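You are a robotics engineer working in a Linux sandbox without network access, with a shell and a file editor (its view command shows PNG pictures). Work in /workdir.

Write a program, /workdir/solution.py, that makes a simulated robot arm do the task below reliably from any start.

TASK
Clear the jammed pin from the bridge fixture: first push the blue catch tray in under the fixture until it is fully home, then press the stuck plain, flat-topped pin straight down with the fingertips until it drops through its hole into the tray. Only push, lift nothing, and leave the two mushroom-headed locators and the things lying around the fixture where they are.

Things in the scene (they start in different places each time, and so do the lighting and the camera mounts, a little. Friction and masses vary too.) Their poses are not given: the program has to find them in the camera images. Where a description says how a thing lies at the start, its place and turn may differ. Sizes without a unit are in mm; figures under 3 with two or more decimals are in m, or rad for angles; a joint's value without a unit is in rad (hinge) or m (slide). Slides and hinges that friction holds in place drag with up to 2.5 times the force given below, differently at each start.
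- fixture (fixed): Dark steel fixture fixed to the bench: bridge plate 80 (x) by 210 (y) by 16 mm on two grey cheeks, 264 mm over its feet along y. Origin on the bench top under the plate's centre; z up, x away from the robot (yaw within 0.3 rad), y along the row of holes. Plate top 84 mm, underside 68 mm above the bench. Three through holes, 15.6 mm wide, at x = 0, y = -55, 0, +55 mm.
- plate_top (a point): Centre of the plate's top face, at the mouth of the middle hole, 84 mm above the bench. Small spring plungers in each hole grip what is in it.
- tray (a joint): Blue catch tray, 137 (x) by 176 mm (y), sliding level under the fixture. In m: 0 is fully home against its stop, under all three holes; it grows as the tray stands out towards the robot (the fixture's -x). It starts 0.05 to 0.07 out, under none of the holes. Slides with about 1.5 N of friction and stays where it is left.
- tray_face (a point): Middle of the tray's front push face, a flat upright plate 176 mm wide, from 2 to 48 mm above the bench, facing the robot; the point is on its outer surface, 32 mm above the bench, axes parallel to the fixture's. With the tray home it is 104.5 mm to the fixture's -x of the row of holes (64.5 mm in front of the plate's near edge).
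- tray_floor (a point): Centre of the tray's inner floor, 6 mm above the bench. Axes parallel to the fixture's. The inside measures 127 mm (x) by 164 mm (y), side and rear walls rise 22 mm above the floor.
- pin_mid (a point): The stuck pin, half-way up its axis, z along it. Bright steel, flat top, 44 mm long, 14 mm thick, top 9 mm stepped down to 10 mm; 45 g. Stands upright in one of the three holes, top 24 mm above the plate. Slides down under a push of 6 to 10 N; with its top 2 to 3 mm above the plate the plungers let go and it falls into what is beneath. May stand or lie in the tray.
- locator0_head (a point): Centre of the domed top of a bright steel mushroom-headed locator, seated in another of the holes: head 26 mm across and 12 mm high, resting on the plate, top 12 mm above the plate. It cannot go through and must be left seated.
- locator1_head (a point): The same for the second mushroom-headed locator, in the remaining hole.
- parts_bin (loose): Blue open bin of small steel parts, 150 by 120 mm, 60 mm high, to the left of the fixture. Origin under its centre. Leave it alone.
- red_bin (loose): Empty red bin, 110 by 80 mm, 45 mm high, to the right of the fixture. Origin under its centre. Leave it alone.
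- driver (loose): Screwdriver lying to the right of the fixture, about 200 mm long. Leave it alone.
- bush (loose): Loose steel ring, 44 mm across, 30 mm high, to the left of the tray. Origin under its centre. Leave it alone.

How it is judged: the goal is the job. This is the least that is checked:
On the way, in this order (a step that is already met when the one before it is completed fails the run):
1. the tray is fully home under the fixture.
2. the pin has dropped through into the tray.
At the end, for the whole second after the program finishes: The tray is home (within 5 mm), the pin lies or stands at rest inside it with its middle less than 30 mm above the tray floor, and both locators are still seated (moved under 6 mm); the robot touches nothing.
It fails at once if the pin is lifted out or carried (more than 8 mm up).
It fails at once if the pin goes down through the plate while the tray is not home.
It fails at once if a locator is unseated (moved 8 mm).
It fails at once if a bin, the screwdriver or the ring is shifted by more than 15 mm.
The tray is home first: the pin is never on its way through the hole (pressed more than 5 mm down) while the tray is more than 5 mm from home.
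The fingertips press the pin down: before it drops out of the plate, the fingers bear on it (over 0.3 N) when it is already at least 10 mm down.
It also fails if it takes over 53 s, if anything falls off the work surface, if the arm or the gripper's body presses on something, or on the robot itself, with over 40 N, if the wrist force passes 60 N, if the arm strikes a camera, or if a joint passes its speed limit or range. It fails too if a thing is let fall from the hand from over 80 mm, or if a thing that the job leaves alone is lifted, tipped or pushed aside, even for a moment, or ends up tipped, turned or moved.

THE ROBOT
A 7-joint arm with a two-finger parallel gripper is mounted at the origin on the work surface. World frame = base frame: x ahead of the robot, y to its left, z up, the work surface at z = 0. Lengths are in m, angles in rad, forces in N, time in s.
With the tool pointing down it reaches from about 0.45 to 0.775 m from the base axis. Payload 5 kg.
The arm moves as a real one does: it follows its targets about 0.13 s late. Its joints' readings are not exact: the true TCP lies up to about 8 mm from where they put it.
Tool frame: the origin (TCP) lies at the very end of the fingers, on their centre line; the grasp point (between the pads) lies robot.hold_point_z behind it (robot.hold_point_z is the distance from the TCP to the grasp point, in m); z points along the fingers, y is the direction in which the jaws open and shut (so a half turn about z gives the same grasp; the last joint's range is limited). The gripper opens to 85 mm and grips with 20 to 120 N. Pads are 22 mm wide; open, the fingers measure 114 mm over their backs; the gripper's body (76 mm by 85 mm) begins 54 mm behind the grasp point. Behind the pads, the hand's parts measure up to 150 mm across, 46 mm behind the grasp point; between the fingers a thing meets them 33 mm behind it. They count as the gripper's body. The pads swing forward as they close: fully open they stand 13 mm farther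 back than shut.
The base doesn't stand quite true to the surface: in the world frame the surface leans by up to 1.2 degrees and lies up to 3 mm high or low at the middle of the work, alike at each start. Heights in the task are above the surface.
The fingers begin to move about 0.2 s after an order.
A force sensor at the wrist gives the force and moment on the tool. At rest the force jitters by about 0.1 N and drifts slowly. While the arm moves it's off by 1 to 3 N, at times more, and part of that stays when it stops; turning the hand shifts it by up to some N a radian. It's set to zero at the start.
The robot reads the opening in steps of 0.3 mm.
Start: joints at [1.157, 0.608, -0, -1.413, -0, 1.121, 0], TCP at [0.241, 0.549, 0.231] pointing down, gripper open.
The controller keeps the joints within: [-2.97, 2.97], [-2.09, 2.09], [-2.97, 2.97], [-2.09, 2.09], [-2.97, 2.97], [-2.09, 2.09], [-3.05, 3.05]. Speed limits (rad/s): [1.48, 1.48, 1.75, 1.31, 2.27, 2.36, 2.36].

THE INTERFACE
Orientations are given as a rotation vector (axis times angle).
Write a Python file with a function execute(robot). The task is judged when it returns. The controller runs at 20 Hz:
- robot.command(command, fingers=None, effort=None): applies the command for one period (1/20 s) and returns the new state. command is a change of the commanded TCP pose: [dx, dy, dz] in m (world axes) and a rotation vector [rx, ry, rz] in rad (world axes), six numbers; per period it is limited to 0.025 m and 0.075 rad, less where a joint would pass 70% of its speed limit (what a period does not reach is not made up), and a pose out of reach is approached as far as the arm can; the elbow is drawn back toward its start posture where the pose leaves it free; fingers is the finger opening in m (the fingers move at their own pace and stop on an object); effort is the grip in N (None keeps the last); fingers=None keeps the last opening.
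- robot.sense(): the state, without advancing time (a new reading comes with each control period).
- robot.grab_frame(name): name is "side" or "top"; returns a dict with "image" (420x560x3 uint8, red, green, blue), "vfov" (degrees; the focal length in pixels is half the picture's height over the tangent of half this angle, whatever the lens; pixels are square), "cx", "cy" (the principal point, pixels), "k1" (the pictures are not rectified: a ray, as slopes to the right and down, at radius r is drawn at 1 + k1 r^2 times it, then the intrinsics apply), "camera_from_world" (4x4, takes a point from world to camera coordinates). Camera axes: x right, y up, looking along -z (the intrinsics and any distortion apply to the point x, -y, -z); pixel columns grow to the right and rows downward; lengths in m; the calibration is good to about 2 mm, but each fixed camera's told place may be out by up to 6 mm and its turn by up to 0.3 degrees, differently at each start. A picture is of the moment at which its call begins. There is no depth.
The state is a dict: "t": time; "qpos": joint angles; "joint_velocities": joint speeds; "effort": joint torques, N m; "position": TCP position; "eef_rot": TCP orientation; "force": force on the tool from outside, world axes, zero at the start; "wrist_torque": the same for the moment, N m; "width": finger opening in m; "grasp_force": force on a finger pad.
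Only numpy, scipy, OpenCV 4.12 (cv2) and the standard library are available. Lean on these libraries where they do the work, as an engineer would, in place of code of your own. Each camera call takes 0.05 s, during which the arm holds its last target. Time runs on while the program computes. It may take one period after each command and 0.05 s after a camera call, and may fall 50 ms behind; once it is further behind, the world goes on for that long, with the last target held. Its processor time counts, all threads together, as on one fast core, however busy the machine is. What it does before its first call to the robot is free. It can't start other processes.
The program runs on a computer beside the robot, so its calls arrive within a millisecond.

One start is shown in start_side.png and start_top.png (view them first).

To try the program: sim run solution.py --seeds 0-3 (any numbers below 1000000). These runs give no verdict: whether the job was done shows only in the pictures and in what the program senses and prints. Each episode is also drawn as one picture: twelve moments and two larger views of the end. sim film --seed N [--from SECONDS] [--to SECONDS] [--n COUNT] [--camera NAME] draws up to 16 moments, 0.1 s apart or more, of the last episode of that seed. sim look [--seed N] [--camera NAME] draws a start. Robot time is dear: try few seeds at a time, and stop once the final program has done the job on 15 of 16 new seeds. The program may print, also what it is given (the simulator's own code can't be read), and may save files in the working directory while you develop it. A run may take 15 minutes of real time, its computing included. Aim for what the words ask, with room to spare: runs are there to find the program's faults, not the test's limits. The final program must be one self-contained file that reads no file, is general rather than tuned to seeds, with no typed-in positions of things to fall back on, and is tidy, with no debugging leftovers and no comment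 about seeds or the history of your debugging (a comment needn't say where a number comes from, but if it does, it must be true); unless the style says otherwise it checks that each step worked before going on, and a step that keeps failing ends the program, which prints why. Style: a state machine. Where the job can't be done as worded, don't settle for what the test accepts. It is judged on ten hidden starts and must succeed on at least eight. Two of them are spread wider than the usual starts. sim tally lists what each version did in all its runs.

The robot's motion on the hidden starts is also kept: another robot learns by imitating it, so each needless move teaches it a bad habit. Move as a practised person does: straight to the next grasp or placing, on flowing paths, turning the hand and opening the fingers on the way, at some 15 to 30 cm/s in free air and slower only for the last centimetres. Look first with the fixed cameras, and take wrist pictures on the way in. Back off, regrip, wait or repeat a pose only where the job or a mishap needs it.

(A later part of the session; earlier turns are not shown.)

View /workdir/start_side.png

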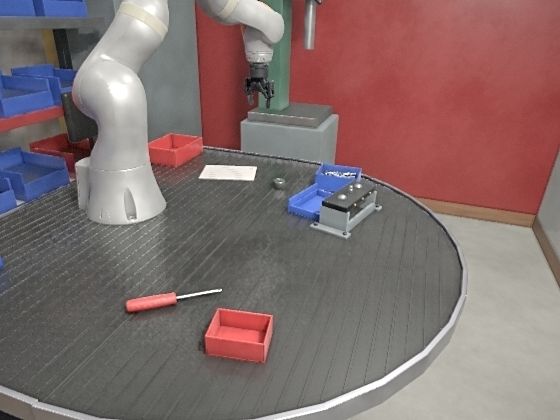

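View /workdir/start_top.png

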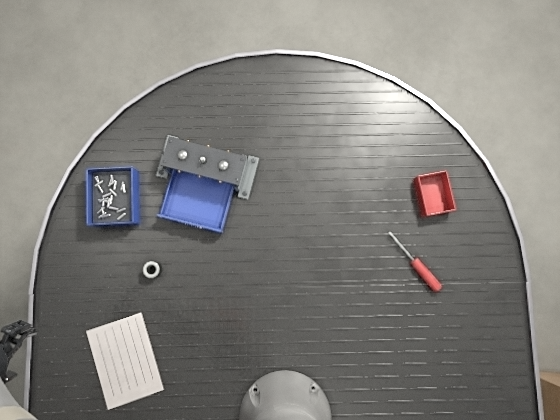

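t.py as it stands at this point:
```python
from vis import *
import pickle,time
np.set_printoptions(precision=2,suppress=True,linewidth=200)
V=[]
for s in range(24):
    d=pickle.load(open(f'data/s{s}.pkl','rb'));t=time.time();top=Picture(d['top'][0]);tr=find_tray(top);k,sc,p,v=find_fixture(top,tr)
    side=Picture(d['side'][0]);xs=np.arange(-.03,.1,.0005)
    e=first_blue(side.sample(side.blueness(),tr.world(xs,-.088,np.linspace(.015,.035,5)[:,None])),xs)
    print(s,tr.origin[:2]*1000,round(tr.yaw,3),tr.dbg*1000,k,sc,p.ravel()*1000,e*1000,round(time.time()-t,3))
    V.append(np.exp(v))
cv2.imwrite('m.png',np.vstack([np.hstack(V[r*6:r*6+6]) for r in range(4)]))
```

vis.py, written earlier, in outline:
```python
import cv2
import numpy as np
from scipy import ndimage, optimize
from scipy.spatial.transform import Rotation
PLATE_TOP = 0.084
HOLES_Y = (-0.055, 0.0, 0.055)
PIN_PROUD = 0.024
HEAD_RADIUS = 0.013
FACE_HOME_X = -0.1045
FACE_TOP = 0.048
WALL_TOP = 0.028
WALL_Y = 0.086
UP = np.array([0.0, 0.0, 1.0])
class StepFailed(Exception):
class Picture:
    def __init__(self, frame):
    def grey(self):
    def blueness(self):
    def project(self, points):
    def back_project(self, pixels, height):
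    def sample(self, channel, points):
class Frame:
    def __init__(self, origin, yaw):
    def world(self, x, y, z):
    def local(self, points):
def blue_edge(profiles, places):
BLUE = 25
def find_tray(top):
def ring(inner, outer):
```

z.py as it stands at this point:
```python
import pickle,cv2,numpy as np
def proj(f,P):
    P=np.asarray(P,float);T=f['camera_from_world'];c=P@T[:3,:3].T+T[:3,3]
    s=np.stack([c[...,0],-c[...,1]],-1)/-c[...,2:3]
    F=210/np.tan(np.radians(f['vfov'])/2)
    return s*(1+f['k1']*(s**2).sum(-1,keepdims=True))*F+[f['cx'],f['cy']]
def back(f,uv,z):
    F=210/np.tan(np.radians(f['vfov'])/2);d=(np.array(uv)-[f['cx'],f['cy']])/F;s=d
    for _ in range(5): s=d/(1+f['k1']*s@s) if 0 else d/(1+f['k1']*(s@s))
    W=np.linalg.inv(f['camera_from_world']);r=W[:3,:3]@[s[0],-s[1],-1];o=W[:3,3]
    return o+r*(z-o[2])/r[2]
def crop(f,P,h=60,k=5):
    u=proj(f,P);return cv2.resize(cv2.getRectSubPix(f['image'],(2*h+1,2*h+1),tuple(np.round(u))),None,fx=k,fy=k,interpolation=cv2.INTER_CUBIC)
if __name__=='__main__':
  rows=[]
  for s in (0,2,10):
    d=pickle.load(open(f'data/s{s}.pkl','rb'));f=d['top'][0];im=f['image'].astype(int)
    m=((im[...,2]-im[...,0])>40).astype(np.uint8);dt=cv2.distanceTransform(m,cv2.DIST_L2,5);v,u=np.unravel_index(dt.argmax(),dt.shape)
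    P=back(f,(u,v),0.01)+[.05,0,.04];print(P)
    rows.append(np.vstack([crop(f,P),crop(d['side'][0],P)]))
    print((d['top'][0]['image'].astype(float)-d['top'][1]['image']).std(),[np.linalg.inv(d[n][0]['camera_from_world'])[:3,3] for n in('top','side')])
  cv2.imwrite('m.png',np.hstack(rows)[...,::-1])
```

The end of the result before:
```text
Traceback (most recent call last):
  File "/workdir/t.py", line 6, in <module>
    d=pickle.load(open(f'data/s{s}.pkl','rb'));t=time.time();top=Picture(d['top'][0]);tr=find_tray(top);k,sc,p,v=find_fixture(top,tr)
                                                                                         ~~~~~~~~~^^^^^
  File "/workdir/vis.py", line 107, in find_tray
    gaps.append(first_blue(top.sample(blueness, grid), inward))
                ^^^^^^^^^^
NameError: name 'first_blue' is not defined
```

```bash
cd /workdir; sed -i 's/first_blue/blue_edge/' vis.py t.py; python3 t.py
```

```text
0 [496.65  92.21] -0.279 [ 0.01 -1.87  1.88] 1 [0.71 0.07 0.72 0.77 0.34 0.77] [162.32   0.51 161.73   0.39] [-2.31 -2.57 -3.04 -3.01 -2.65] 0.089
1 [504.76 157.87] 0.249 [-0.01 -2.    1.98] 0 [-0.06  0.56  0.6   0.09  0.59  0.62] [166.8   -0.22 167.38  -0.19] [10.57 10.52 10.6  10.46  9.67] 0.052
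2 [508.84 -24.2 ] -0.23 [ 0.01 -2.24  2.23] 0 [0.06 0.77 0.78 0.31 0.81 0.81] [167.5    0.4  167.66   0.42] [3.77 3.12 3.05 2.61 2.45] 0.04
3 [ 476.56 -113.15] 0.048 [ 0.01 -2.2   1.98] 2 [0.69 0.64 0.07 0.75 0.72 0.27] [177.13  -0.28 177.3   -0.4 ] [6.85 7.02 7.21 7.48 7.61] 0.03
4 [493.97 -26.69] -0.245 [-0.01 -1.5   1.48] 1 [ 0.45 -0.11  0.51  0.52  0.09  0.57] [167.24   0.52 166.93   0.26] [6.62 6.42 6.27 6.09 6.21] 0.027
5 [444.62 156.33] -0.129 [-0.05 -1.85  1.94] 2 [ 0.71  0.69 -0.01  0.8   0.78  0.23] [174.65   0.99 174.52   0.82] [3.24 2.42 2.14 2.06 2.07] 0.032
6 [479.68  91.01] -0.072 [ 0.05 -1.66  1.71] 2 [0.6  0.64 0.03 0.65 0.68 0.3 ] [173.57   1.25 173.44   1.03] [10.74  9.79 10.01  9.6   9.44] 0.031
7 [411.48  71.09] -0.15 [ 0.01 -2.16  2.14] 1 [ 0.53 -0.2   0.5   0.6  -0.02  0.56] [168.07  -0.08 168.35   0.04] [ 0.37 -0.83 -0.83 -1.19 -0.93] 0.038
8 [453.7  119.28] 0.156 [-0.01 -2.05  2.02] 1 [ 0.55 -0.    0.65  0.62  0.21  0.72] [173.84  -0.41 173.66   0.15] [-0.05  0.08 -0.01 -0.07  0.28] 0.034
9 [ 423.24 -171.3 ] 0.152 [-0.01 -1.9   1.81] 2 [0.63 0.69 0.07 0.72 0.76 0.3 ] [175.42  -0.73 175.37  -0.84] [18.84 -2.94 -4.15 -5.22 -5.87] 0.027
10 [ 411.76 -110.92] -0.201 [ 0.01 -1.58  1.71] 0 [-0.12  0.51  0.53  0.03  0.56  0.59] [175.63  -0.43 175.42  -0.6 ] [  nan 92.5  19.02  9.26  6.93] 0.034
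11 [443.09 140.63] -0.262 [ 0.02 -2.52  2.58] 0 [-0.03  0.56  0.55  0.17  0.59  0.6 ] [171.19  -0.26 171.35   0.02] [7.51 7.67 7.51 7.69 7.5 ] 0.026
12 [528.62   6.71] -0.184 [-0.02 -1.48  1.45] 1 [0.6  0.03 0.69 0.65 0.23 0.74] [167.13  -0.42 167.26  -0.66] [-5.54 -5.48 -5.63 -5.7  -5.44] 0.027
13 [396.63 153.15] -0.137 [ 0.02 -2.37  2.27] 1 [ 0.54 -0.12  0.38  0.61  0.12  0.47] [166.     0.66 165.79   1.17] [-4.72 -5.07 -5.73 -5.84 -6.27] 0.044
14 [459.73   4.48] 0.205 [ 0.02 -2.16  2.14] 0 [-0.18  0.46  0.53  0.03  0.55  0.61] [166.36  -0.55 166.38  -0.93] [-1.84 -2.15 -2.01 -1.91 -1.87] 0.039
15 [421.93  47.98] -0.254 [-0.01 -2.41  2.41] 1 [ 0.38 -0.11  0.44  0.48  0.09  0.53] [159.07  -0.5  159.27  -0.6 ] [-0.42 -0.35 -0.69 -0.53 -0.35] 0.029
16 [ 436.54 -110.23] -0.085 [-0.2  -2.06  1.97] 1 [ 0.54 -0.03  0.55  0.62  0.2   0.64] [176.71  -0.68 177.02  -0.78] [3.32 3.49 3.8  3.61 3.44] 0.034
17 [ 484.67 -101.41] -0.076 [-0.23 -2.36  2.29] 0 [-0.    0.63  0.59  0.21  0.68  0.65] [175.07   0.15 174.88  -0.53] [4.98 5.21 5.16 5.48 5.74] 0.037
18 [426.65 116.12] -0.232 [ 0.01 -2.    1.99] 1 [ 0.53 -0.02  0.5   0.59  0.15  0.57] [175.24  -0.43 175.48  -0.66] [ 0.76  0.97  0.2  -0.04 -0.23] 0.027
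19 [518.7  120.84] -0.241 [ 0.01 -1.24  1.47] 1 [ 0.46 -0.08  0.45  0.57  0.12  0.54] [171.63  -0.39 171.77  -0.96] [-5.41 -5.42 -5.29 -5.2  -4.75] 0.032
20 [516.67  33.91] 0.01 [-0.05 -2.68  2.5 ] 2 [ 0.52  0.5  -0.05  0.59  0.57  0.15] [161.12  -0.12 160.82   0.08] [4.21 4.29 4.54 4.63 4.83] 0.033
21 [469.45  -5.58] -0.232 [ 0.04 -1.82  1.86] 1 [ 0.46 -0.17  0.26  0.58 -0.06  0.38] [172.35  -0.91 172.68  -0.12] [-9.37 -9.36 -9.22 -9.03 -8.27] 0.035
22 [ 452.84 -174.76] 0.084 [ 0.01 -2.73  2.61] 0 [0.   0.59 0.54 0.2  0.63 0.61] [162.61  -1.2  163.21  -1.48] [2.89 2.66 2.8  2.67 2.61] 0.036
23 [430.14 -22.49] -0.222 [ 0.01 -2.06  2.08] 1 [ 0.24 -0.26  0.28  0.37 -0.08  0.4 ] [164.39   0.02 164.45  -0.08] [-6.3  -6.34 -6.83 -6.72 -6.67] 0.036
[ WARN:0@1.644] global loadsave.cpp:1063 imwrite_ Unsupported depth image for selected encoder is fallbacked to CV_8U.
```

```bash
cd /workdir; cp vis.py exp.py; cat >> exp.py <<'E'

from scipy import interpolate
import pickle
DT=.05
class Arm:
    def __init__(self, robot):
        self.robot = robot
        self.state = robot.sense()
        self.target = np.array(self.state["position"])
        self.turn = Rotation.from_rotvec(self.state["eef_rot"])
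        tool_x = self.turn.apply([1, 0, 0])
        self.yaw = np.arctan2(tool_x[1], tool_x[0])
        self.log=[];self.tag=''
    def step(self, target, yaw=None):
        self.yaw = self.yaw if yaw is None else yaw
        radius = np.hypot(*target[:2])
        lean = 0.008 * np.logaddexp(0, (0.44 - radius) / 0.008) / 0.3
        turn = (Rotation.from_rotvec(lean * np.cross(UP, target) / radius)
                * Rotation.from_euler("xz", [np.pi, self.yaw]))
        self.state = self.robot.command(np.r_[target - self.target, (turn * self.turn.inv()).as_rotvec()], fingers=0.0, effort=60)
        self.target, self.turn = target, turn
        self.log.append((self.tag,target,self.state))
    def glide(self, controls, speed, end_speed=0.0, yaw=None):
        controls = np.vstack([self.target, *controls])
        degree = min(3, len(controls) - 1)
        knots = np.pad(np.linspace(0, 1, len(controls) - degree + 1), degree, mode="edge")
        path = interpolate.BSpline(knots, controls, degree)(np.linspace(0, 1, 300))
        chords = np.diff(path, axis=0)
        lengths = np.linalg.norm(chords, axis=1)
        run = np.r_[0, np.cumsum(lengths)]
        bend = np.linalg.norm(np.diff(chords / lengths[:, None], axis=0), axis=1) / lengths[1:]
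        A=.6
        cap = np.r_[0, np.minimum(speed ** 2, A / (bend + 1e-9)), end_speed ** 2]
        speeds = np.sqrt(np.min(cap + 2 * A * np.abs(run[:, None] - run), axis=1))
        times = np.r_[0, np.cumsum(2 * lengths / (speeds[1:] + speeds[:-1]))]
        ticks = np.linspace(0, times[-1], int(np.ceil(times[-1] / DT)) + 1)[1:]
        yaws = np.interp(run, run[[0, -1]], [self.yaw, self.yaw if yaw is None else yaw])
        for pose in interpolate.interp1d(times, np.column_stack([path, yaws]), axis=0)(ticks):
            self.step(pose[:3], pose[3])

def execute(robot):
    a=Arm(robot);pics={}
    def snap(n): pics[n]={c:robot.grab_frame(c) for c in('top','side')}
    snap('start');top=Picture(pics['start']['top'])
    tr=find_tray(top);k,sc,p,v=find_fixture(top,tr);p=p.mean(0)
    fx=Frame(tr.world(*p,0),tr.yaw);face=-p[0];X=fx.axes[0]
    a.tag='go'
    over=fx.world(face-.04,0,.16);mid=(a.target+over)/2
    mid[:2]*=(np.hypot(*a.target[:2])+np.hypot(*over[:2]))/2/np.hypot(*mid[:2])
    a.glide([mid,over,fx.world(face-.042,0,.03),fx.world(face-.025,0,.03)],.3,.04,fx.yaw+np.pi/2)
    a.tag='push';f0=a.state['force']
    for i in range(200):
        a.step(a.target+X*DT*(.04 if fx.local(a.target)[0]<FACE_HOME_X-.025 else .012))
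        if (f0-a.state['force'])@X>9:break
    a.tag='hold'
    for i in range(6):a.step(a.target)
    snap('home');h=fx.local(a.state['position']);print('home',h)
    x=h[0]+.0075-FACE_HOME_X;y=HOLES_Y[k]
    a.tag='up'
    a.glide([fx.world(h[0]-.015,0,.035),fx.world(h[0]-.015,0,.11),fx.world(h[0]+.03,y/3,.15),fx.world(x,y,.155),fx.world(x,y,.125)],.22,.015)
    a.tag='press';f0=a.state['force'];hit=None
    for i in range(200):
        a.step(a.target-UP*DT*.012);f=(a.state['force']-f0)[2]
        if f>4 and hit is None: hit=a.state['position'][2]
        if f>30 or (hit and f<2):break
    a.tag='hold2'
    for i in range(6):a.step(a.target)
    snap('down');a.tag='out'
    a.glide([a.target+.07*UP],.2)
    for i in range(4):a.step(a.target)
    snap('end')
    pickle.dump((a.log,pics,fx.origin,fx.yaw,k),open(f'data/e{int(fx.origin[0]*1000)}.pkl','wb'));print(fx.origin,hit)
E
sim run exp.py --seeds 7; cat > show.py <<'E'
import pickle,sys,glob
from vis import *
from z import crop
np.set_printoptions(precision=1,suppress=True,linewidth=200)
log,pics,o,yaw,k=pickle.load(open(glob.glob('data/e*')[0],'rb'));fx=Frame(o,yaw)
for i,(tag,t,s) in enumerate(log):
    if tag in('go','up','out') and i%4: continue
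    print(tag,round(s['t'],2),fx.local(t)*1000,fx.local(s['position'])*1000,fx.axes@s['force'],fx.axes@s['wrist_torque']*1000,round(s['qpos'][3],2))
cv2.imwrite('m.png',np.vstack([np.hstack([crop(pics[n][c],fx.world(-.04,0,.08)) for n in('home','down','end')]) for c in('top','side')])[...,::-1])
E
python3 show.py
```

View /workdir/m.png

```text
seed 7: ran (13.25 s)
  peaks (forces smoothed over 0.04 s; joint_speed as a share of its limit): {'wrist_N': 24.89, 'joint_speed': 0.5}
  printed:
    home [-0.11744796 -0.00014082  0.02969751]
    [0.57778813 0.04588365 0.        ] 0.09775145227754915
seed 7 drawn, picture: /workdir/pics/film_27_7.png
1 run
go 0.15 [-407.1  445.9  231. ] [-408.1  447.4  231.3] [-0.2  0.3 -0.1] [17.4 18.3 -2. ] -1.41
go 0.35 [-397.6  432.6  228.4] [-404.3  442.   230.2] [-0.5  1.3 -0.1] [63.  37.  -1.8] -1.43
go 0.55 [-374.9  398.9  222. ] [-389.   420.2  226. ] [-1.   0.8  0.1] [56.7 39.6  4.7] -1.49
go 0.75 [-344.2  350.   212.8] [-361.9  379.4  218.3] [-0.5 -0.1  0.1] [23.6  4.4  7. ] -1.6
go 0.95 [-315.4  298.9  203.2] [-331.9  329.7  209. ] [-0.2  0.2  0.5] [ 2.5 -6.1  3.1] -1.71
go 1.15 [-289.3  246.6  193. ] [-304.1  278.1  199.2] [ 0.8  0.8 -0.7] [ 5.8 -5.7  0.9] -1.82
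go 1.35 [-266.3  193.1  181.4] [-279.3  225.2  188.4] [-0.8 -0.4  0.1] [-1.9  4.5  4.4] -1.9
go 1.55 [-246.8  138.8  167. ] [-257.7  171.3  175.8] [ 0.1 -0.9  1. ] [ 25.4 -23.6  -5.5] -1.96
go 1.75 [-231.1   85.3  146.8] [-239.6  117.3  159.3] [ 0.7 -0.5  1.3] [ 68.2 -96.1  -2.8] -1.98
go 1.95 [-218.9   38.   113.7] [-225.3   65.7  134.4] [ 1.1  0.8 -0.5] [  66.9 -165.7    8.7] -1.99
go 2.15 [-209.9    8.7   68.8] [-214.5   25.    95.4] [ 0.9 -1.  -1.2] [  27.9 -206.5    7.3] -2.01
go 2.35 [-201.4    0.5   36.7] [-206.4    4.9   54.5] [-0.2 -0.4 -1.4] [  38.  -202.6   -0.1] -2.01
push 2.55 [-191.2   -0.    30. ] [-197.     0.3   33. ] [-0.3 -0.1 -1.2] [  58.5 -169.5  -11.3] -2.01
push 2.6 [-189.2   -0.    30. ] [-194.6    0.1   31.4] [-0.1 -0.2 -0.7] [  56.3 -178.5   -5.2] -2.01
push 2.65 [-187.2   -0.    30. ] [-192.3    0.    30.6] [-0.1  0.1 -0.3] [  56.9 -156.7   -0.9] -2.01
push 2.7 [-185.2   -0.    30. ] [-190.2    0.    30.3] [0.2 0.3 0.2] [  44.1 -142.8   -6.6] -2.01
push 2.75 [-183.2   -0.    30. ] [-188.1   -0.    30.1] [ 0.3  0.1 -0.2] [  49.2 -137.6   -0.3] -2.01
push 2.8 [-181.2   -0.    30. ] [-186.     0.    30.1] [-0.2  0.1 -0.1] [  42.  -133.1   -3. ] -2.01
push 2.85 [-179.2   -0.    30. ] [-184.    0.   30.] [ 0.1  0.3 -0.1] [  40.2 -132.4    4.1] -2.01
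push 2.9 [-177.2   -0.    30. ] [-182.    0.   30.] [-0.5  0.1 -0.5] [  41.  -124.1   -3. ] -2.01
push 2.95 [-175.2   -0.    30. ] [-180.    0.   30.] [-0.1  0.   0.1] [  43.4 -102.1    2.5] -2.01
push 3.0 [-173.2   -0.    30. ] [-178.3   -0.    30. ] [-3.3  0.9 -1.7] [252.2 570.9 -31.4] -2.01
push 3.05 [-171.2   -0.    30. ] [-176.4   -0.    29.9] [-3.4  1.  -2.5] [210.8 541.1 -21. ] -2.01
push 3.1 [-169.2   -0.    30. ] [-174.4    0.    29.9] [-3.4  0.6 -2.9] [197.2 558.8 -25.1] -2.01
push 3.15 [-167.2   -0.    30. ] [-172.4   -0.    29.9] [-3.1  0.6 -2.7] [162.9 565.  -16.7] -2.01
push 3.2 [-165.2   -0.    30. ] [-170.4   -0.    29.9] [-3.3  0.5 -2.4] [158.  572.4 -17.2] -2.01
push 3.25 [-163.2   -0.    30. ] [-168.4   -0.    29.9] [-3.6  0.2 -2.8] [144.8 593.  -20.1] -2.01
push 3.3 [-161.2   -0.    30. ] [-166.4   -0.    29.9] [-3.5  0.4 -2.4] [134.7 596.7 -12.8] -2.01
push 3.35 [-159.2   -0.    30. ] [-164.4   -0.    29.9] [-3.5  0.5 -2.6] [113.7 611.   -8.1] -2.0
push 3.4 [-157.2   -0.    30. ] [-162.4   -0.    29.9] [-3.7  0.4 -2.3] [115.7 618.   -9.9] -2.0
push 3.45 [-155.2   -0.    30. ] [-160.4   -0.    29.9] [-3.5  0.5 -2.1] [101.8 627.9  -9.2] -2.0
push 3.5 [-153.2   -0.    30. ] [-158.4   -0.    29.9] [-3.7  0.5 -2.6] [107.3 635.5  -3.6] -2.0
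push 3.55 [-151.2   -0.    30. ] [-156.4   -0.    29.9] [-3.7  0.7 -2.7] [ 81.8 647.9 -11.8] -2.0
push 3.6 [-149.2   -0.    30. ] [-154.4   -0.    29.9] [-3.9  0.8 -2.9] [ 87.  652.4  -4.6] -2.0
push 3.65 [-147.2   -0.    30. ] [-152.4   -0.    29.9] [-3.6  0.5 -2.7] [ 69.7 661.7  -9.3] -2.0
push 3.7 [-145.2   -0.    30. ] [-150.4   -0.    29.9] [-3.6  0.2 -3. ] [ 61.1 669.1  -0.5] -2.0
push 3.75 [-143.2   -0.    30. ] [-148.4   -0.1   29.9] [-3.9  0.2 -2.6] [ 44.2 674.7   0.2] -1.99
push 3.8 [-141.2   -0.    30. ] [-146.4   -0.1   29.9] [-3.5  0.3 -2.9] [ 40.5 675.9  -2.7] -1.99
push 3.85 [-139.2   -0.    30. ] [-144.4   -0.    29.9] [-3.7  0.  -2.5] [ 18.  691.1   4.3] -1.99
push 3.9 [-137.2   -0.    30. ] [-142.4   -0.1   29.9] [-3.9 -0.  -2.4] [  5.  697.5  -6.3] -1.99
push 3.95 [-135.2   -0.    30. ] [-140.4   -0.1   29.9] [-3.7 -0.3 -2.6] [ -5.7 701.7  -3.8] -1.98
push 4.0 [-133.2   -0.    30. ] [-138.5   -0.1   29.9] [-3.4 -0.1 -2.8] [-38.1 695.3  -3. ] -1.98
push 4.05 [-131.2   -0.    30. ] [-136.5   -0.1   29.9] [-3.4  0.  -3. ] [-71.6 698.6  -2.6] -1.98
push 4.1 [-129.2   -0.    30. ] [-134.4   -0.1   29.9] [-3.8 -0.5 -2.8] [-81.1 711.8  -2. ] -1.97
push 4.15 [-128.6   -0.    30. ] [-132.5   -0.1   29.9] [-3.6 -0.7 -2.6] [-95.4 678.5 -13.1] -1.97
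push 4.2 [-128.   -0.   30.] [-130.9   -0.1   29.9] [-3.  -0.8 -2.5] [-108.8  649.8   -3.4] -1.96
push 4.25 [-127.4   -0.    30. ] [-129.7   -0.1   29.9] [-3.2 -1.  -2.7] [-175.1  655.    -8.9] -1.96
push 4.3 [-126.8   -0.    30. ] [-128.9   -0.2   29.9] [-3.6 -1.3 -2.2] [-271.5  656.3  -20. ] -1.96
push 4.35 [-126.2   -0.    30. ] [-128.2   -0.2   29.9] [-3.4 -1.3 -2.1] [-279.1  658.7  -12.4] -1.96
push 4.4 [-125.6   -0.    30. ] [-127.5   -0.1   29.9] [-3.1 -1.3 -2.5] [-268.   658.1  -22.4] -1.96
push 4.45 [-125.   -0.   30.] [-126.9   -0.1   29.9] [-3.2 -0.2 -3.1] [-123.7  662.6  -12.5] -1.95
push 4.5 [-124.4   -0.    30. ] [-126.3   -0.1   29.9] [-3.4 -0.4 -2.7] [-137.   664.7  -21.5] -1.95
push 4.55 [-123.8   -0.    30. ] [-125.7   -0.1   29.9] [-3.2 -0.4 -2.9] [-132.   672.2   -7.1] -1.95
push 4.6 [-123.2   -0.    30. ] [-125.1   -0.1   29.9] [-3.4 -0.5 -2.6] [-135.1  670.1  -15.6] -1.95
push 4.65 [-122.6   -0.    30. ] [-124.5   -0.1   29.9] [-3.4 -0.6 -2.7] [-143.4  670.9  -11.7] -1.95
push 4.7 [-122.   -0.   30.] [-123.9   -0.1   29.9] [-3.3 -0.6 -2.3] [-146.3  669.5   -9.7] -1.95
push 4.75 [-121.4   -0.    30. ] [-123.3   -0.1   29.9] [-3.3 -0.6 -2.8] [-160.9  664.    -9.6] -1.94
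push 4.8 [-120.8   -0.    30. ] [-122.7   -0.1   29.9] [-3.6 -0.6 -2. ] [-160.8  666.6  -10.6] -1.94
push 4.85 [-120.2   -0.    30. ] [-122.1   -0.1   29.9] [-3.3 -0.6 -2.5] [-165.2  672.8   -9.9] -1.94
push 4.9 [-119.6   -0.    30. ] [-121.5   -0.1   29.9] [-3.4 -0.8 -2.4] [-154.5  681.2   -2.5] -1.94
push 4.95 [-119.    0.   30.] [-120.9   -0.1   29.9] [-3.3 -0.6 -2.5] [-172.1  670.7  -16.5] -1.94
push 5.0 [-118.4    0.    30. ] [-120.3   -0.1   29.9] [-3.4 -0.7 -2.4] [-173.2  674.1  -16.4] -1.94
push 5.05 [-117.8    0.    30. ] [-119.7   -0.1   29.9] [-3.5 -0.6 -2.3] [-169.7  670.6  -14.7] -1.93
push 5.1 [-117.2    0.    30. ] [-119.1   -0.1   29.9] [-3.5 -0.7 -2.3] [-234.9  673.6   -3.1] -1.93
push 5.15 [-116.6    0.    30. ] [-118.5   -0.1   29.9] [-3.3 -1.2 -2.7] [-221.1  678.8  -12.6] -1.93
push 5.2 [-116.    0.   30.] [-117.9   -0.1   29.9] [-6.9 -0.7 -1.5] [-134.5 1404.1   -3. ] -1.93
push 5.25 [-115.4    0.    30. ] [-117.7   -0.1   29.8] [-11.9  -0.3   3.2] [ -47.9 2366.5   -0.5] -1.93
hold 5.3 [-115.4    0.    30. ] [-117.6   -0.1   29.8] [-17.   0.   7.] [   7.8 3332.7   13.3] -1.93
hold 5.35 [-115.4    0.    30. ] [-117.5   -0.2   29.7] [-19.9  -0.    9.7] [  22.1 3875.4   12.6] -1.93
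hold 5.4 [-115.4    0.    30. ] [-117.5   -0.1   29.7] [-21.1   0.2  11.2] [  12.2 4119.9   16.4] -1.93
hold 5.45 [-115.4    0.    30. ] [-117.4   -0.1   29.7] [-21.7   0.2  11.8] [  22.4 4237.9   15.8] -1.93
hold 5.5 [-115.4    0.    30. ] [-117.4   -0.2   29.7] [-22.    0.1  12. ] [  13.4 4279.8   14.9] -1.93
hold 5.55 [-115.4    0.    30. ] [-117.4   -0.1   29.7] [-22.    0.2  12.1] [  20.1 4309.9    4.6] -1.93
up 5.85 [-124.     0.    37.1] [-118.6   -0.1   31.3] [ 0.5 -0.  -0.4] [  2.3 -54.3   2.9] -1.93
up 6.05 [-129.6   -0.    70.3] [-127.4   -0.    49.2] [-0.9  0.5 -2.1] [-4.9 45.3  3.4] -1.96
up 6.25 [-119.7    0.   111.4] [-126.3    0.1   87.4] [-1.5  1.   0.7] [13.4 57.9 -2.1] -1.95
up 6.45 [-94.  -0. 137.] [-110.2    0.1  122.3] [-1.   0.5  0.9] [-7.4 67.8  2.7] -1.9
up 6.65 [-53.   -0.  148.9] [-77.2   0.2 142.5] [-0.1  0.3  1.4] [-4.9 31.2 -1.1] -1.8
up 6.85 [-17.6  -0.  145.4] [-36.9   0.2 148.6] [ 1.1 -0.5  1. ] [ -1.4 -46.   -2.3] -1.67
up 7.05 [ -5.8  -0.  129.3] [-11.7   0.  139.1] [0.2 0.4 0.7] [  0.7 -45.1   1.3] -1.59
press 7.2 [ -5.4  -0.  124.4] [ -6.3  -0.  128.5] [ 0.   0.1 -0.7] [ -3.  -10.7   4.8] -1.58
press 7.25 [ -5.4  -0.  123.8] [ -5.9  -0.  126.5] [-0.1  0.  -0.5] [-1.2  6.2 -3.2] -1.58
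press 7.3 [ -5.4  -0.  123.2] [ -5.7  -0.  125.2] [0.  0.2 0. ] [ 3.5  0.3 -1.7] -1.58
press 7.35 [ -5.4  -0.  122.6] [ -5.6  -0.  124.3] [ 0.   0.5 -0.2] [-0.1  4.3 -8. ] -1.58
press 7.4 [ -5.4  -0.  122. ] [ -5.5  -0.  123.5] [-0.2  0.3 -0.2] [7.6 9.8 1.7] -1.58
press 7.45 [ -5.4  -0.  121.4] [ -5.5   0.  122.9] [-0.2  0.   0. ] [8.1 5.7 1.5] -1.58
press 7.5 [ -5.4  -0.  120.8] [ -5.5   0.  122.3] [-0.4  0.1 -0. ] [ 6.7 15.9 -2.1] -1.58
press 7.55 [ -5.4  -0.  120.2] [ -5.4  -0.  121.7] [-0.3 -0.1  0. ] [ 1.8  9.6 -1.9] -1.58
press 7.6 [ -5.4  -0.  119.6] [ -5.4  -0.  121.1] [-0.2  0.4  0.2] [-4.   8.2  3.4] -1.58
press 7.65 [ -5.4  -0.  119. ] [ -5.5   0.  120.5] [-0.   0.4 -0.2] [ 6.9 10.2 -4.3] -1.58
press 7.7 [ -5.4  -0.  118.4] [ -5.4  -0.  119.8] [-0.2  0.4  0.2] [ 2.2 15.7  3.9] -1.58
press 7.75 [ -5.4  -0.  117.8] [ -5.4   0.  119.3] [-0.   0.3 -0. ] [10.2 14.5 -3.4] -1.58
press 7.8 [ -5.4  -0.  117.2] [ -5.5   0.  118.7] [-0.   0.3  0.4] [-3.1 10.7  0.8] -1.58
press 7.85 [ -5.4  -0.  116.6] [ -5.4   0.  118. ] [-0.   0.4 -0. ] [-1.5 10.7  0.6] -1.58
press 7.9 [ -5.4  -0.  116. ] [ -5.5  -0.  117.4] [-0.3  0.3 -0.1] [-0.1 18.3 -4.5] -1.58
press 7.95 [ -5.4  -0.  115.4] [ -5.5   0.  116.8] [-0.4  0.2  0.2] [ 2.6 16.7  4.6] -1.58
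press 8.0 [ -5.4  -0.  114.8] [ -5.4  -0.  116.2] [-0.3  0.   0.2] [ 4.2 18.8 -0.5] -1.58
press 8.05 [ -5.4  -0.  114.2] [ -5.4  -0.  115.7] [-0.3  0.2  0.2] [-4.4  3.7  0.7] -1.58
press 8.1 [ -5.4  -0.  113.6] [ -5.4   0.  115.1] [-0.2  0.3 -0. ] [-0.8 10.2  1.3] -1.58
press 8.15 [ -5.4  -0.  113. ] [ -5.5   0.  114.4] [-0.4  0.3 -0.2] [ 0.1 11.4  2. ] -1.58
press 8.2 [ -5.4  -0.  112.4] [ -5.5   0.  113.8] [-0.3  0.2 -0.1] [-6.6  7.9 -0.5] -1.58
press 8.25 [ -5.4  -0.  111.8] [ -5.4  -0.  113.2] [-0.2 -0.  -0.2] [ 1.5 15.9  1.1] -1.58
press 8.3 [ -5.4  -0.  111.2] [ -5.5   0.  112.6] [-0.3 -0.  -0.1] [-2.7 10.4  3.9] -1.58
press 8.35 [ -5.4  -0.  110.6] [ -5.5   0.  112. ] [ 0.2 -0.  -0.4] [-2.2  6.  -4.7] -1.58
press 8.4 [ -5.4  -0.  110. ] [ -5.5   0.  111.5] [-0.2  0.1 -0. ] [-3.6  8.7  7.4] -1.58
press 8.45 [ -5.4  -0.  109.4] [ -5.5   0.  110.8] [-0.1  0.2  0.1] [-0.   9.6  2.3] -1.58
press 8.5 [ -5.4  -0.  108.8] [ -5.4   0.  110.3] [-0.2  0.1 -0. ] [ 1.9 10.1  3.2] -1.58
press 8.55 [ -5.4  -0.  108.2] [ -5.4   0.  109.6] [-0.   0.2  0.1] [ 4.7 20.1 -3.9] -1.58
press 8.6 [ -5.4  -0.  107.6] [ -5.5   0.  109. ] [-0.2  0.   0.3] [-1.7 14.  -7.2] -1.58
press 8.65 [ -5.4  -0.  107. ] [ -5.4   0.  108.4] [-0.2  0.2  0.1] [-8.1 14.6  0.4] -1.58
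press 8.7 [ -5.4  -0.  106.4] [ -5.4  -0.  107.8] [-0.1  0.1 -0.1] [-6.9  6.9 -0.3] -1.58
press 8.75 [ -5.4  -0.  105.8] [ -5.4   0.  107.2] [-0.2  0.1  0. ] [-3.9 11.6 -3.5] -1.58
press 8.8 [ -5.4  -0.  105.2] [ -5.5   0.  106.6] [-0.3  0.1 -0.1] [5.8 7.4 0.2] -1.58
press 8.85 [ -5.4  -0.  104.6] [ -5.4   0.  106.1] [-0.1  0.3  0. ] [-6.8 15.8  2.1] -1.58
press 8.9 [ -5.4  -0.  104. ] [ -5.4   0.  105.5] [-0.3  0.1  0. ] [-8.2  9.8 -2.2] -1.58
press 8.95 [ -5.4  -0.  103.4] [ -5.4  -0.  104.9] [-0.2  0.1  0.1] [-1.1  9.6  1.8] -1.58
press 9.0 [ -5.4  -0.  102.8] [ -5.4   0.  104.2] [-0.3  0.4  0.8] [ 4.5 10.7  3.1] -1.58
press 9.05 [ -5.4  -0.  102.2] [ -5.4   0.  103.7] [-0.3  0.5  3.3] [-5.4 60.3 -2.3] -1.58
press 9.1 [ -5.4  -0.  101.6] [ -5.4   0.  103.1] [-0.3  0.2  2.8] [-0.1 56.1 -3. ] -1.58
press 9.15 [ -5.4  -0.  101. ] [ -5.4   0.  102.5] [-0.2  0.2  3.1] [-2.7 59.1  3. ] -1.59
press 9.2 [ -5.4  -0.  100.4] [ -5.4   0.  102. ] [-0.5  0.3  3.2] [-1.  56.8  0.9] -1.59
press 9.25 [-5.4 -0.  99.8] [ -5.4   0.  101.4] [-0.6  0.2  3.1] [-12.2  77.9  -0.2] -1.59
press 9.3 [-5.4 -0.  99.2] [ -5.4   0.  100.8] [-0.7  0.1  3.3] [-16.6  79.3   1.5] -1.59
press 9.35 [-5.4 -0.  98.6] [ -5.4   0.  100.1] [-0.6  0.1  3.3] [-24.9  84.4   4.1] -1.59
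press 9.4 [-5.4 -0.  98. ] [-5.4  0.  99.5] [-0.8  0.   3.3] [-28.7  90.8  -2.2] -1.59
press 9.45 [-5.4 -0.  97.4] [-5.4  0.  98.9] [-1.   0.   3.3] [-47.   92.   -2.1] -1.59
press 9.5 [-5.4 -0.  96.8] [-5.4  0.  98.3] [-0.8 -0.4  3.3] [-76.3 100.   -5.2] -1.59
press 9.55 [-5.4 -0.  96.2] [-5.4 -0.  97.8] [-0.7 -0.4  3.8] [-163.3   94.6   -5.6] -1.59
press 9.6 [-5.4 -0.  95.6] [-5.4 -0.  97.2] [-0.8 -0.   3.7] [-113.    98.2   -6.8] -1.59
press 9.65 [-5.4 -0.  95. ] [-5.4 -0.  96.5] [-0.8 -0.4  3.7] [-124.    99.9    5.6] -1.59
press 9.7 [-5.4 -0.  94.4] [-5.4 -0.  96. ] [-0.5 -0.4  3.7] [-136.4   97.7   -4. ] -1.59
press 9.75 [-5.4 -0.  93.8] [-5.4 -0.  95.3] [-0.7 -0.3  3.5] [-133.2  105.5   -8.2] -1.59
press 9.8 [-5.4 -0.  93.2] [-5.4 -0.  94.8] [-0.8 -0.6  3.5] [-138.2  107.3   -1.5] -1.59
press 9.85 [-5.4 -0.  92.6] [-5.4 -0.  94.2] [-0.5 -0.4  3.6] [-139.5  109.1   -1.3] -1.59
press 9.9 [-5.4 -0.  92. ] [-5.4 -0.  93.5] [-0.5 -0.5  3.5] [-134.7  122.3   -2.7] -1.59
press 9.95 [-5.4 -0.  91.4] [-5.4 -0.  92.9] [-0.7 -0.5  3.6] [-134.8  125.6   -3.6] -1.59
press 10.0 [-5.4 -0.  90.8] [-5.4 -0.  92.4] [-0.9 -0.2  3.5] [-146.   118.9   -3.4] -1.59
press 10.05 [-5.4 -0.  90.2] [-5.4 -0.  91.7] [-0.6 -0.3  3.5] [-150.8  128.4   -5.6] -1.59
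press 10.1 [-5.4 -0.  89.6] [-5.4 -0.  91.1] [-0.9 -0.4  3.5] [-151.4  135.1   -5.8] -1.59
press 10.15 [-5.4 -0.  89. ] [-5.4 -0.  90.5] [-1.  -0.6  3.4] [-161.4  144.5   -2.9] -1.59
press 10.2 [-5.4 -0.  88.4] [-5.4 -0.  89.9] [-1.1 -0.6  3.3] [-172.1  150.7    1.2] -1.59
press 10.25 [-5.4 -0.  87.8] [-5.4 -0.  89.3] [-1.  -0.3  3.5] [-161.   150.2   -5. ] -1.59
press 10.3 [-5.4 -0.  87.2] [-5.4 -0.  88.7] [-0.9 -0.4  3.5] [-161.9  157.4   -8.1] -1.59
press 10.35 [-5.4 -0.  86.6] [-5.4 -0.  88.1] [-1.1 -0.4  3.1] [-167.5  166.2   -2.2] -1.59
press 10.4 [-5.4 -0.  86. ] [-5.4 -0.  87.5] [-1.2 -1.   3.8] [-173.8  176.6  -11.1] -1.59
press 10.45 [-5.4 -0.  85.4] [-5.4 -0.  86.9] [-1.  -0.6  3.5] [-176.1  182.5  -12.5] -1.59
press 10.5 [-5.4 -0.  84.8] [-5.4 -0.  86.3] [-1.  -0.6  2.7] [-163.   176.9  -14.8] -1.59
press 10.55 [-5.4 -0.  84.2] [-5.4 -0.  85.7] [-0.8 -0.6  1.4] [-140.4  114.6   -9.8] -1.59
hold2 10.6 [-5.4 -0.  84.2] [-5.4 -0.  85.1] [-0.1  0.1 -0.3] [-2.3 11.7 -2.6] -1.59
hold2 10.65 [-5.4 -0.  84.2] [-5.5  0.  84.6] [-0.3  0.3  0. ] [ 2.5 16.3  2.4] -1.59
hold2 10.7 [-5.4 -0.  84.2] [-5.5 -0.  84.4] [-0.2  0.2 -0.2] [ 5.5 11.4  3. ] -1.59
hold2 10.75 [-5.4 -0.  84.2] [-5.5  0.  84.3] [-0.3  0.2 -0. ] [0.  4.8 2.3] -1.59
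hold2 10.8 [-5.4 -0.  84.2] [-5.4 -0.  84.3] [-0.4  0.1 -0. ] [-3.5  9.8 -0.4] -1.59
hold2 10.85 [-5.4 -0.  84.2] [-5.4  0.  84.2] [-0.2  0.4  0.2] [-4.6  4.5 -3.9] -1.59
out 11.15 [-5.4 -0.  95.6] [-5.6 -0.  87.2] [-0.4  0.2 -1.3] [-4.2 11.4 -2.2] -1.59
out 11.35 [ -5.4  -0.  128.5] [ -5.5   0.  108.1] [-0.4  0.2 -0.8] [-9.  11.1  3.2] -1.58
out 11.55 [ -5.4  -0.  151.3] [ -5.2   0.1 139.2] [-0.6 -0.3  1.4] [-13.4   8.6   5.7] -1.57
out 11.75 [ -5.4  -0.  154.2] [ -5.3   0.  152.9] [-0.3 -0.1  0.7] [-2.  13.2  6.5] -1.56
```

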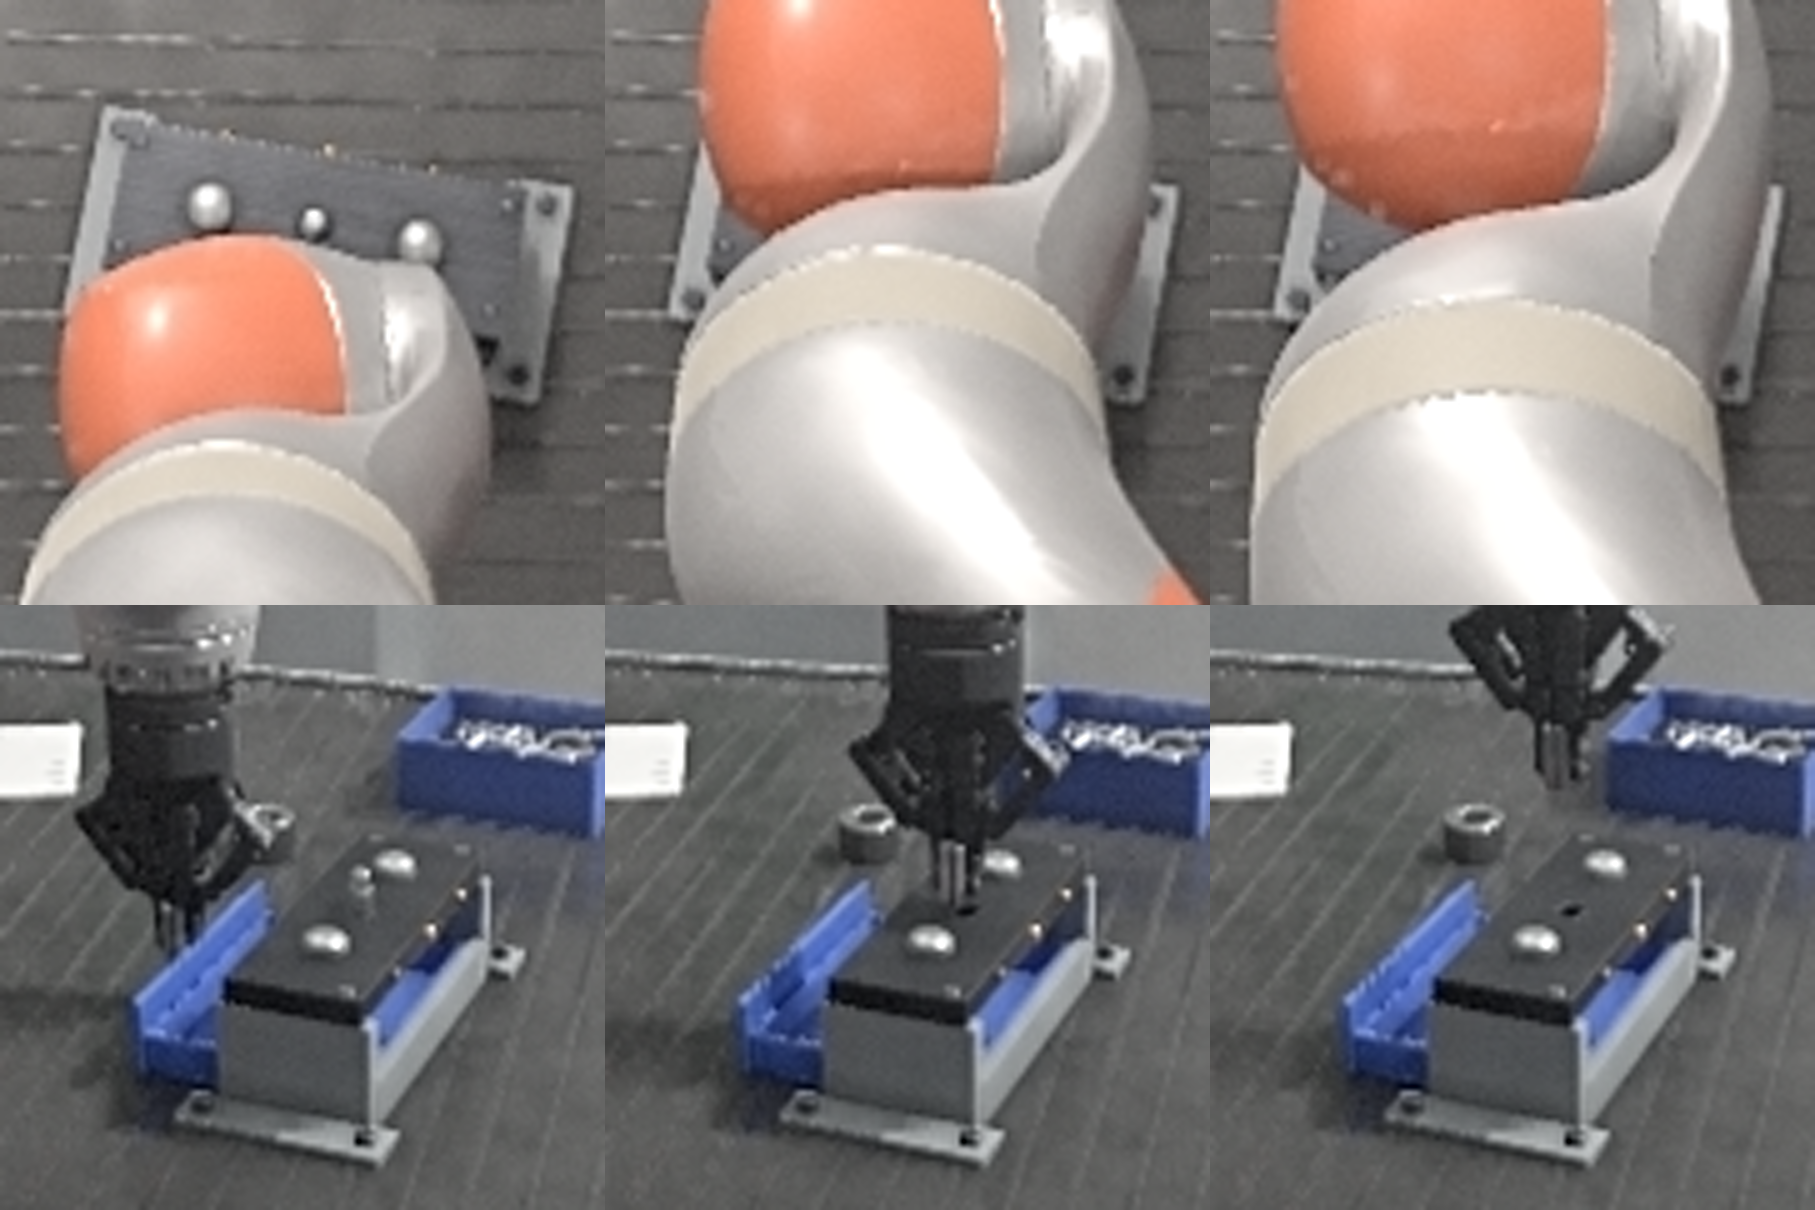

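View /workdir/pics/film_27_7.png

```bash
cd /workdir; cat > show2.py <<'E'
import pickle,sys,glob
from vis import *
from z import crop
log,pics,o,yaw,k=pickle.load(open(glob.glob('data/e*')[0],'rb'));fx=Frame(o,yaw)
g=lambda i:np.uint8(255*(i/255)**.6)
cv2.imwrite('m.png',g(np.vstack([np.hstack([crop(pics[n]['side'],fx.world(0,0,.10),22,13) for n in('home','down','end')]),np.hstack([crop(pics['start']['side'],fx.world(0,0,.1),22,13),crop(pics['home']['side'],fx.world(-.11,0,.05),22,13),crop(pics['end']['side'],fx.world(0,0,.17),22,13)])]))[...,::-1])
np.set_printoptions(precision=2,suppress=True)
S=[s for t,_,s in log if 5.0<s['t']<5.6]
F=np.array([fx.axes@s['force'] for s in S]);T=np.array([fx.axes@s['wrist_torque'] for s in S])*1000
print(np.linalg.lstsq(np.c_[F[:,0],-F[:,2],np.ones(len(F))],T[:,1],rcond=None)[0],S[0]['width'],S[-1]['width'])
E
python3 show2.py
```

View /workdir/m.png

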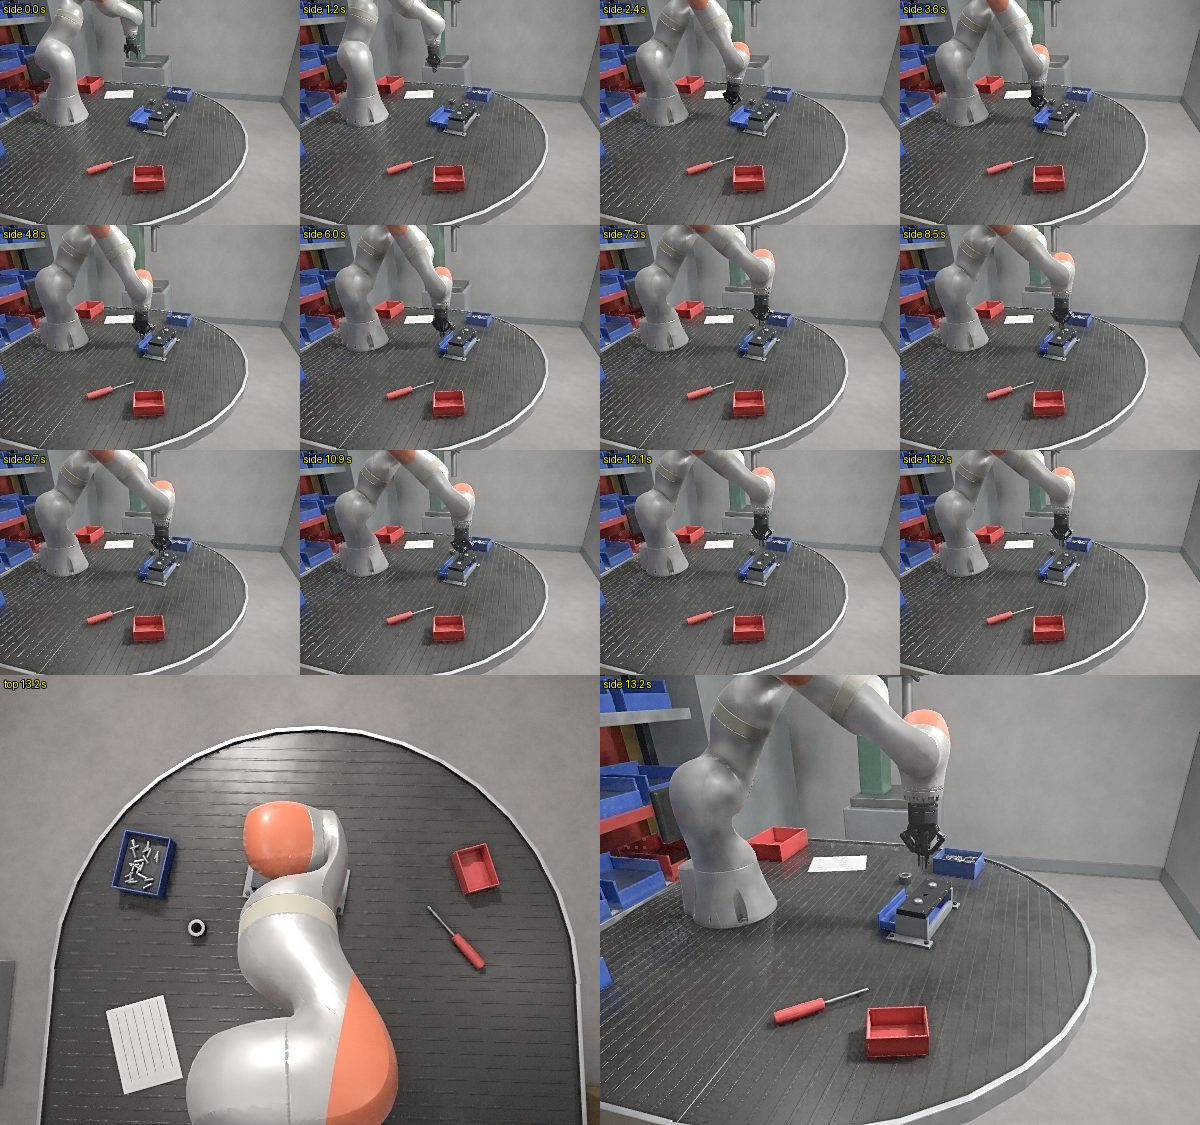

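```text
[-214.93   26.21 -124.12] -0.0 -0.0
```

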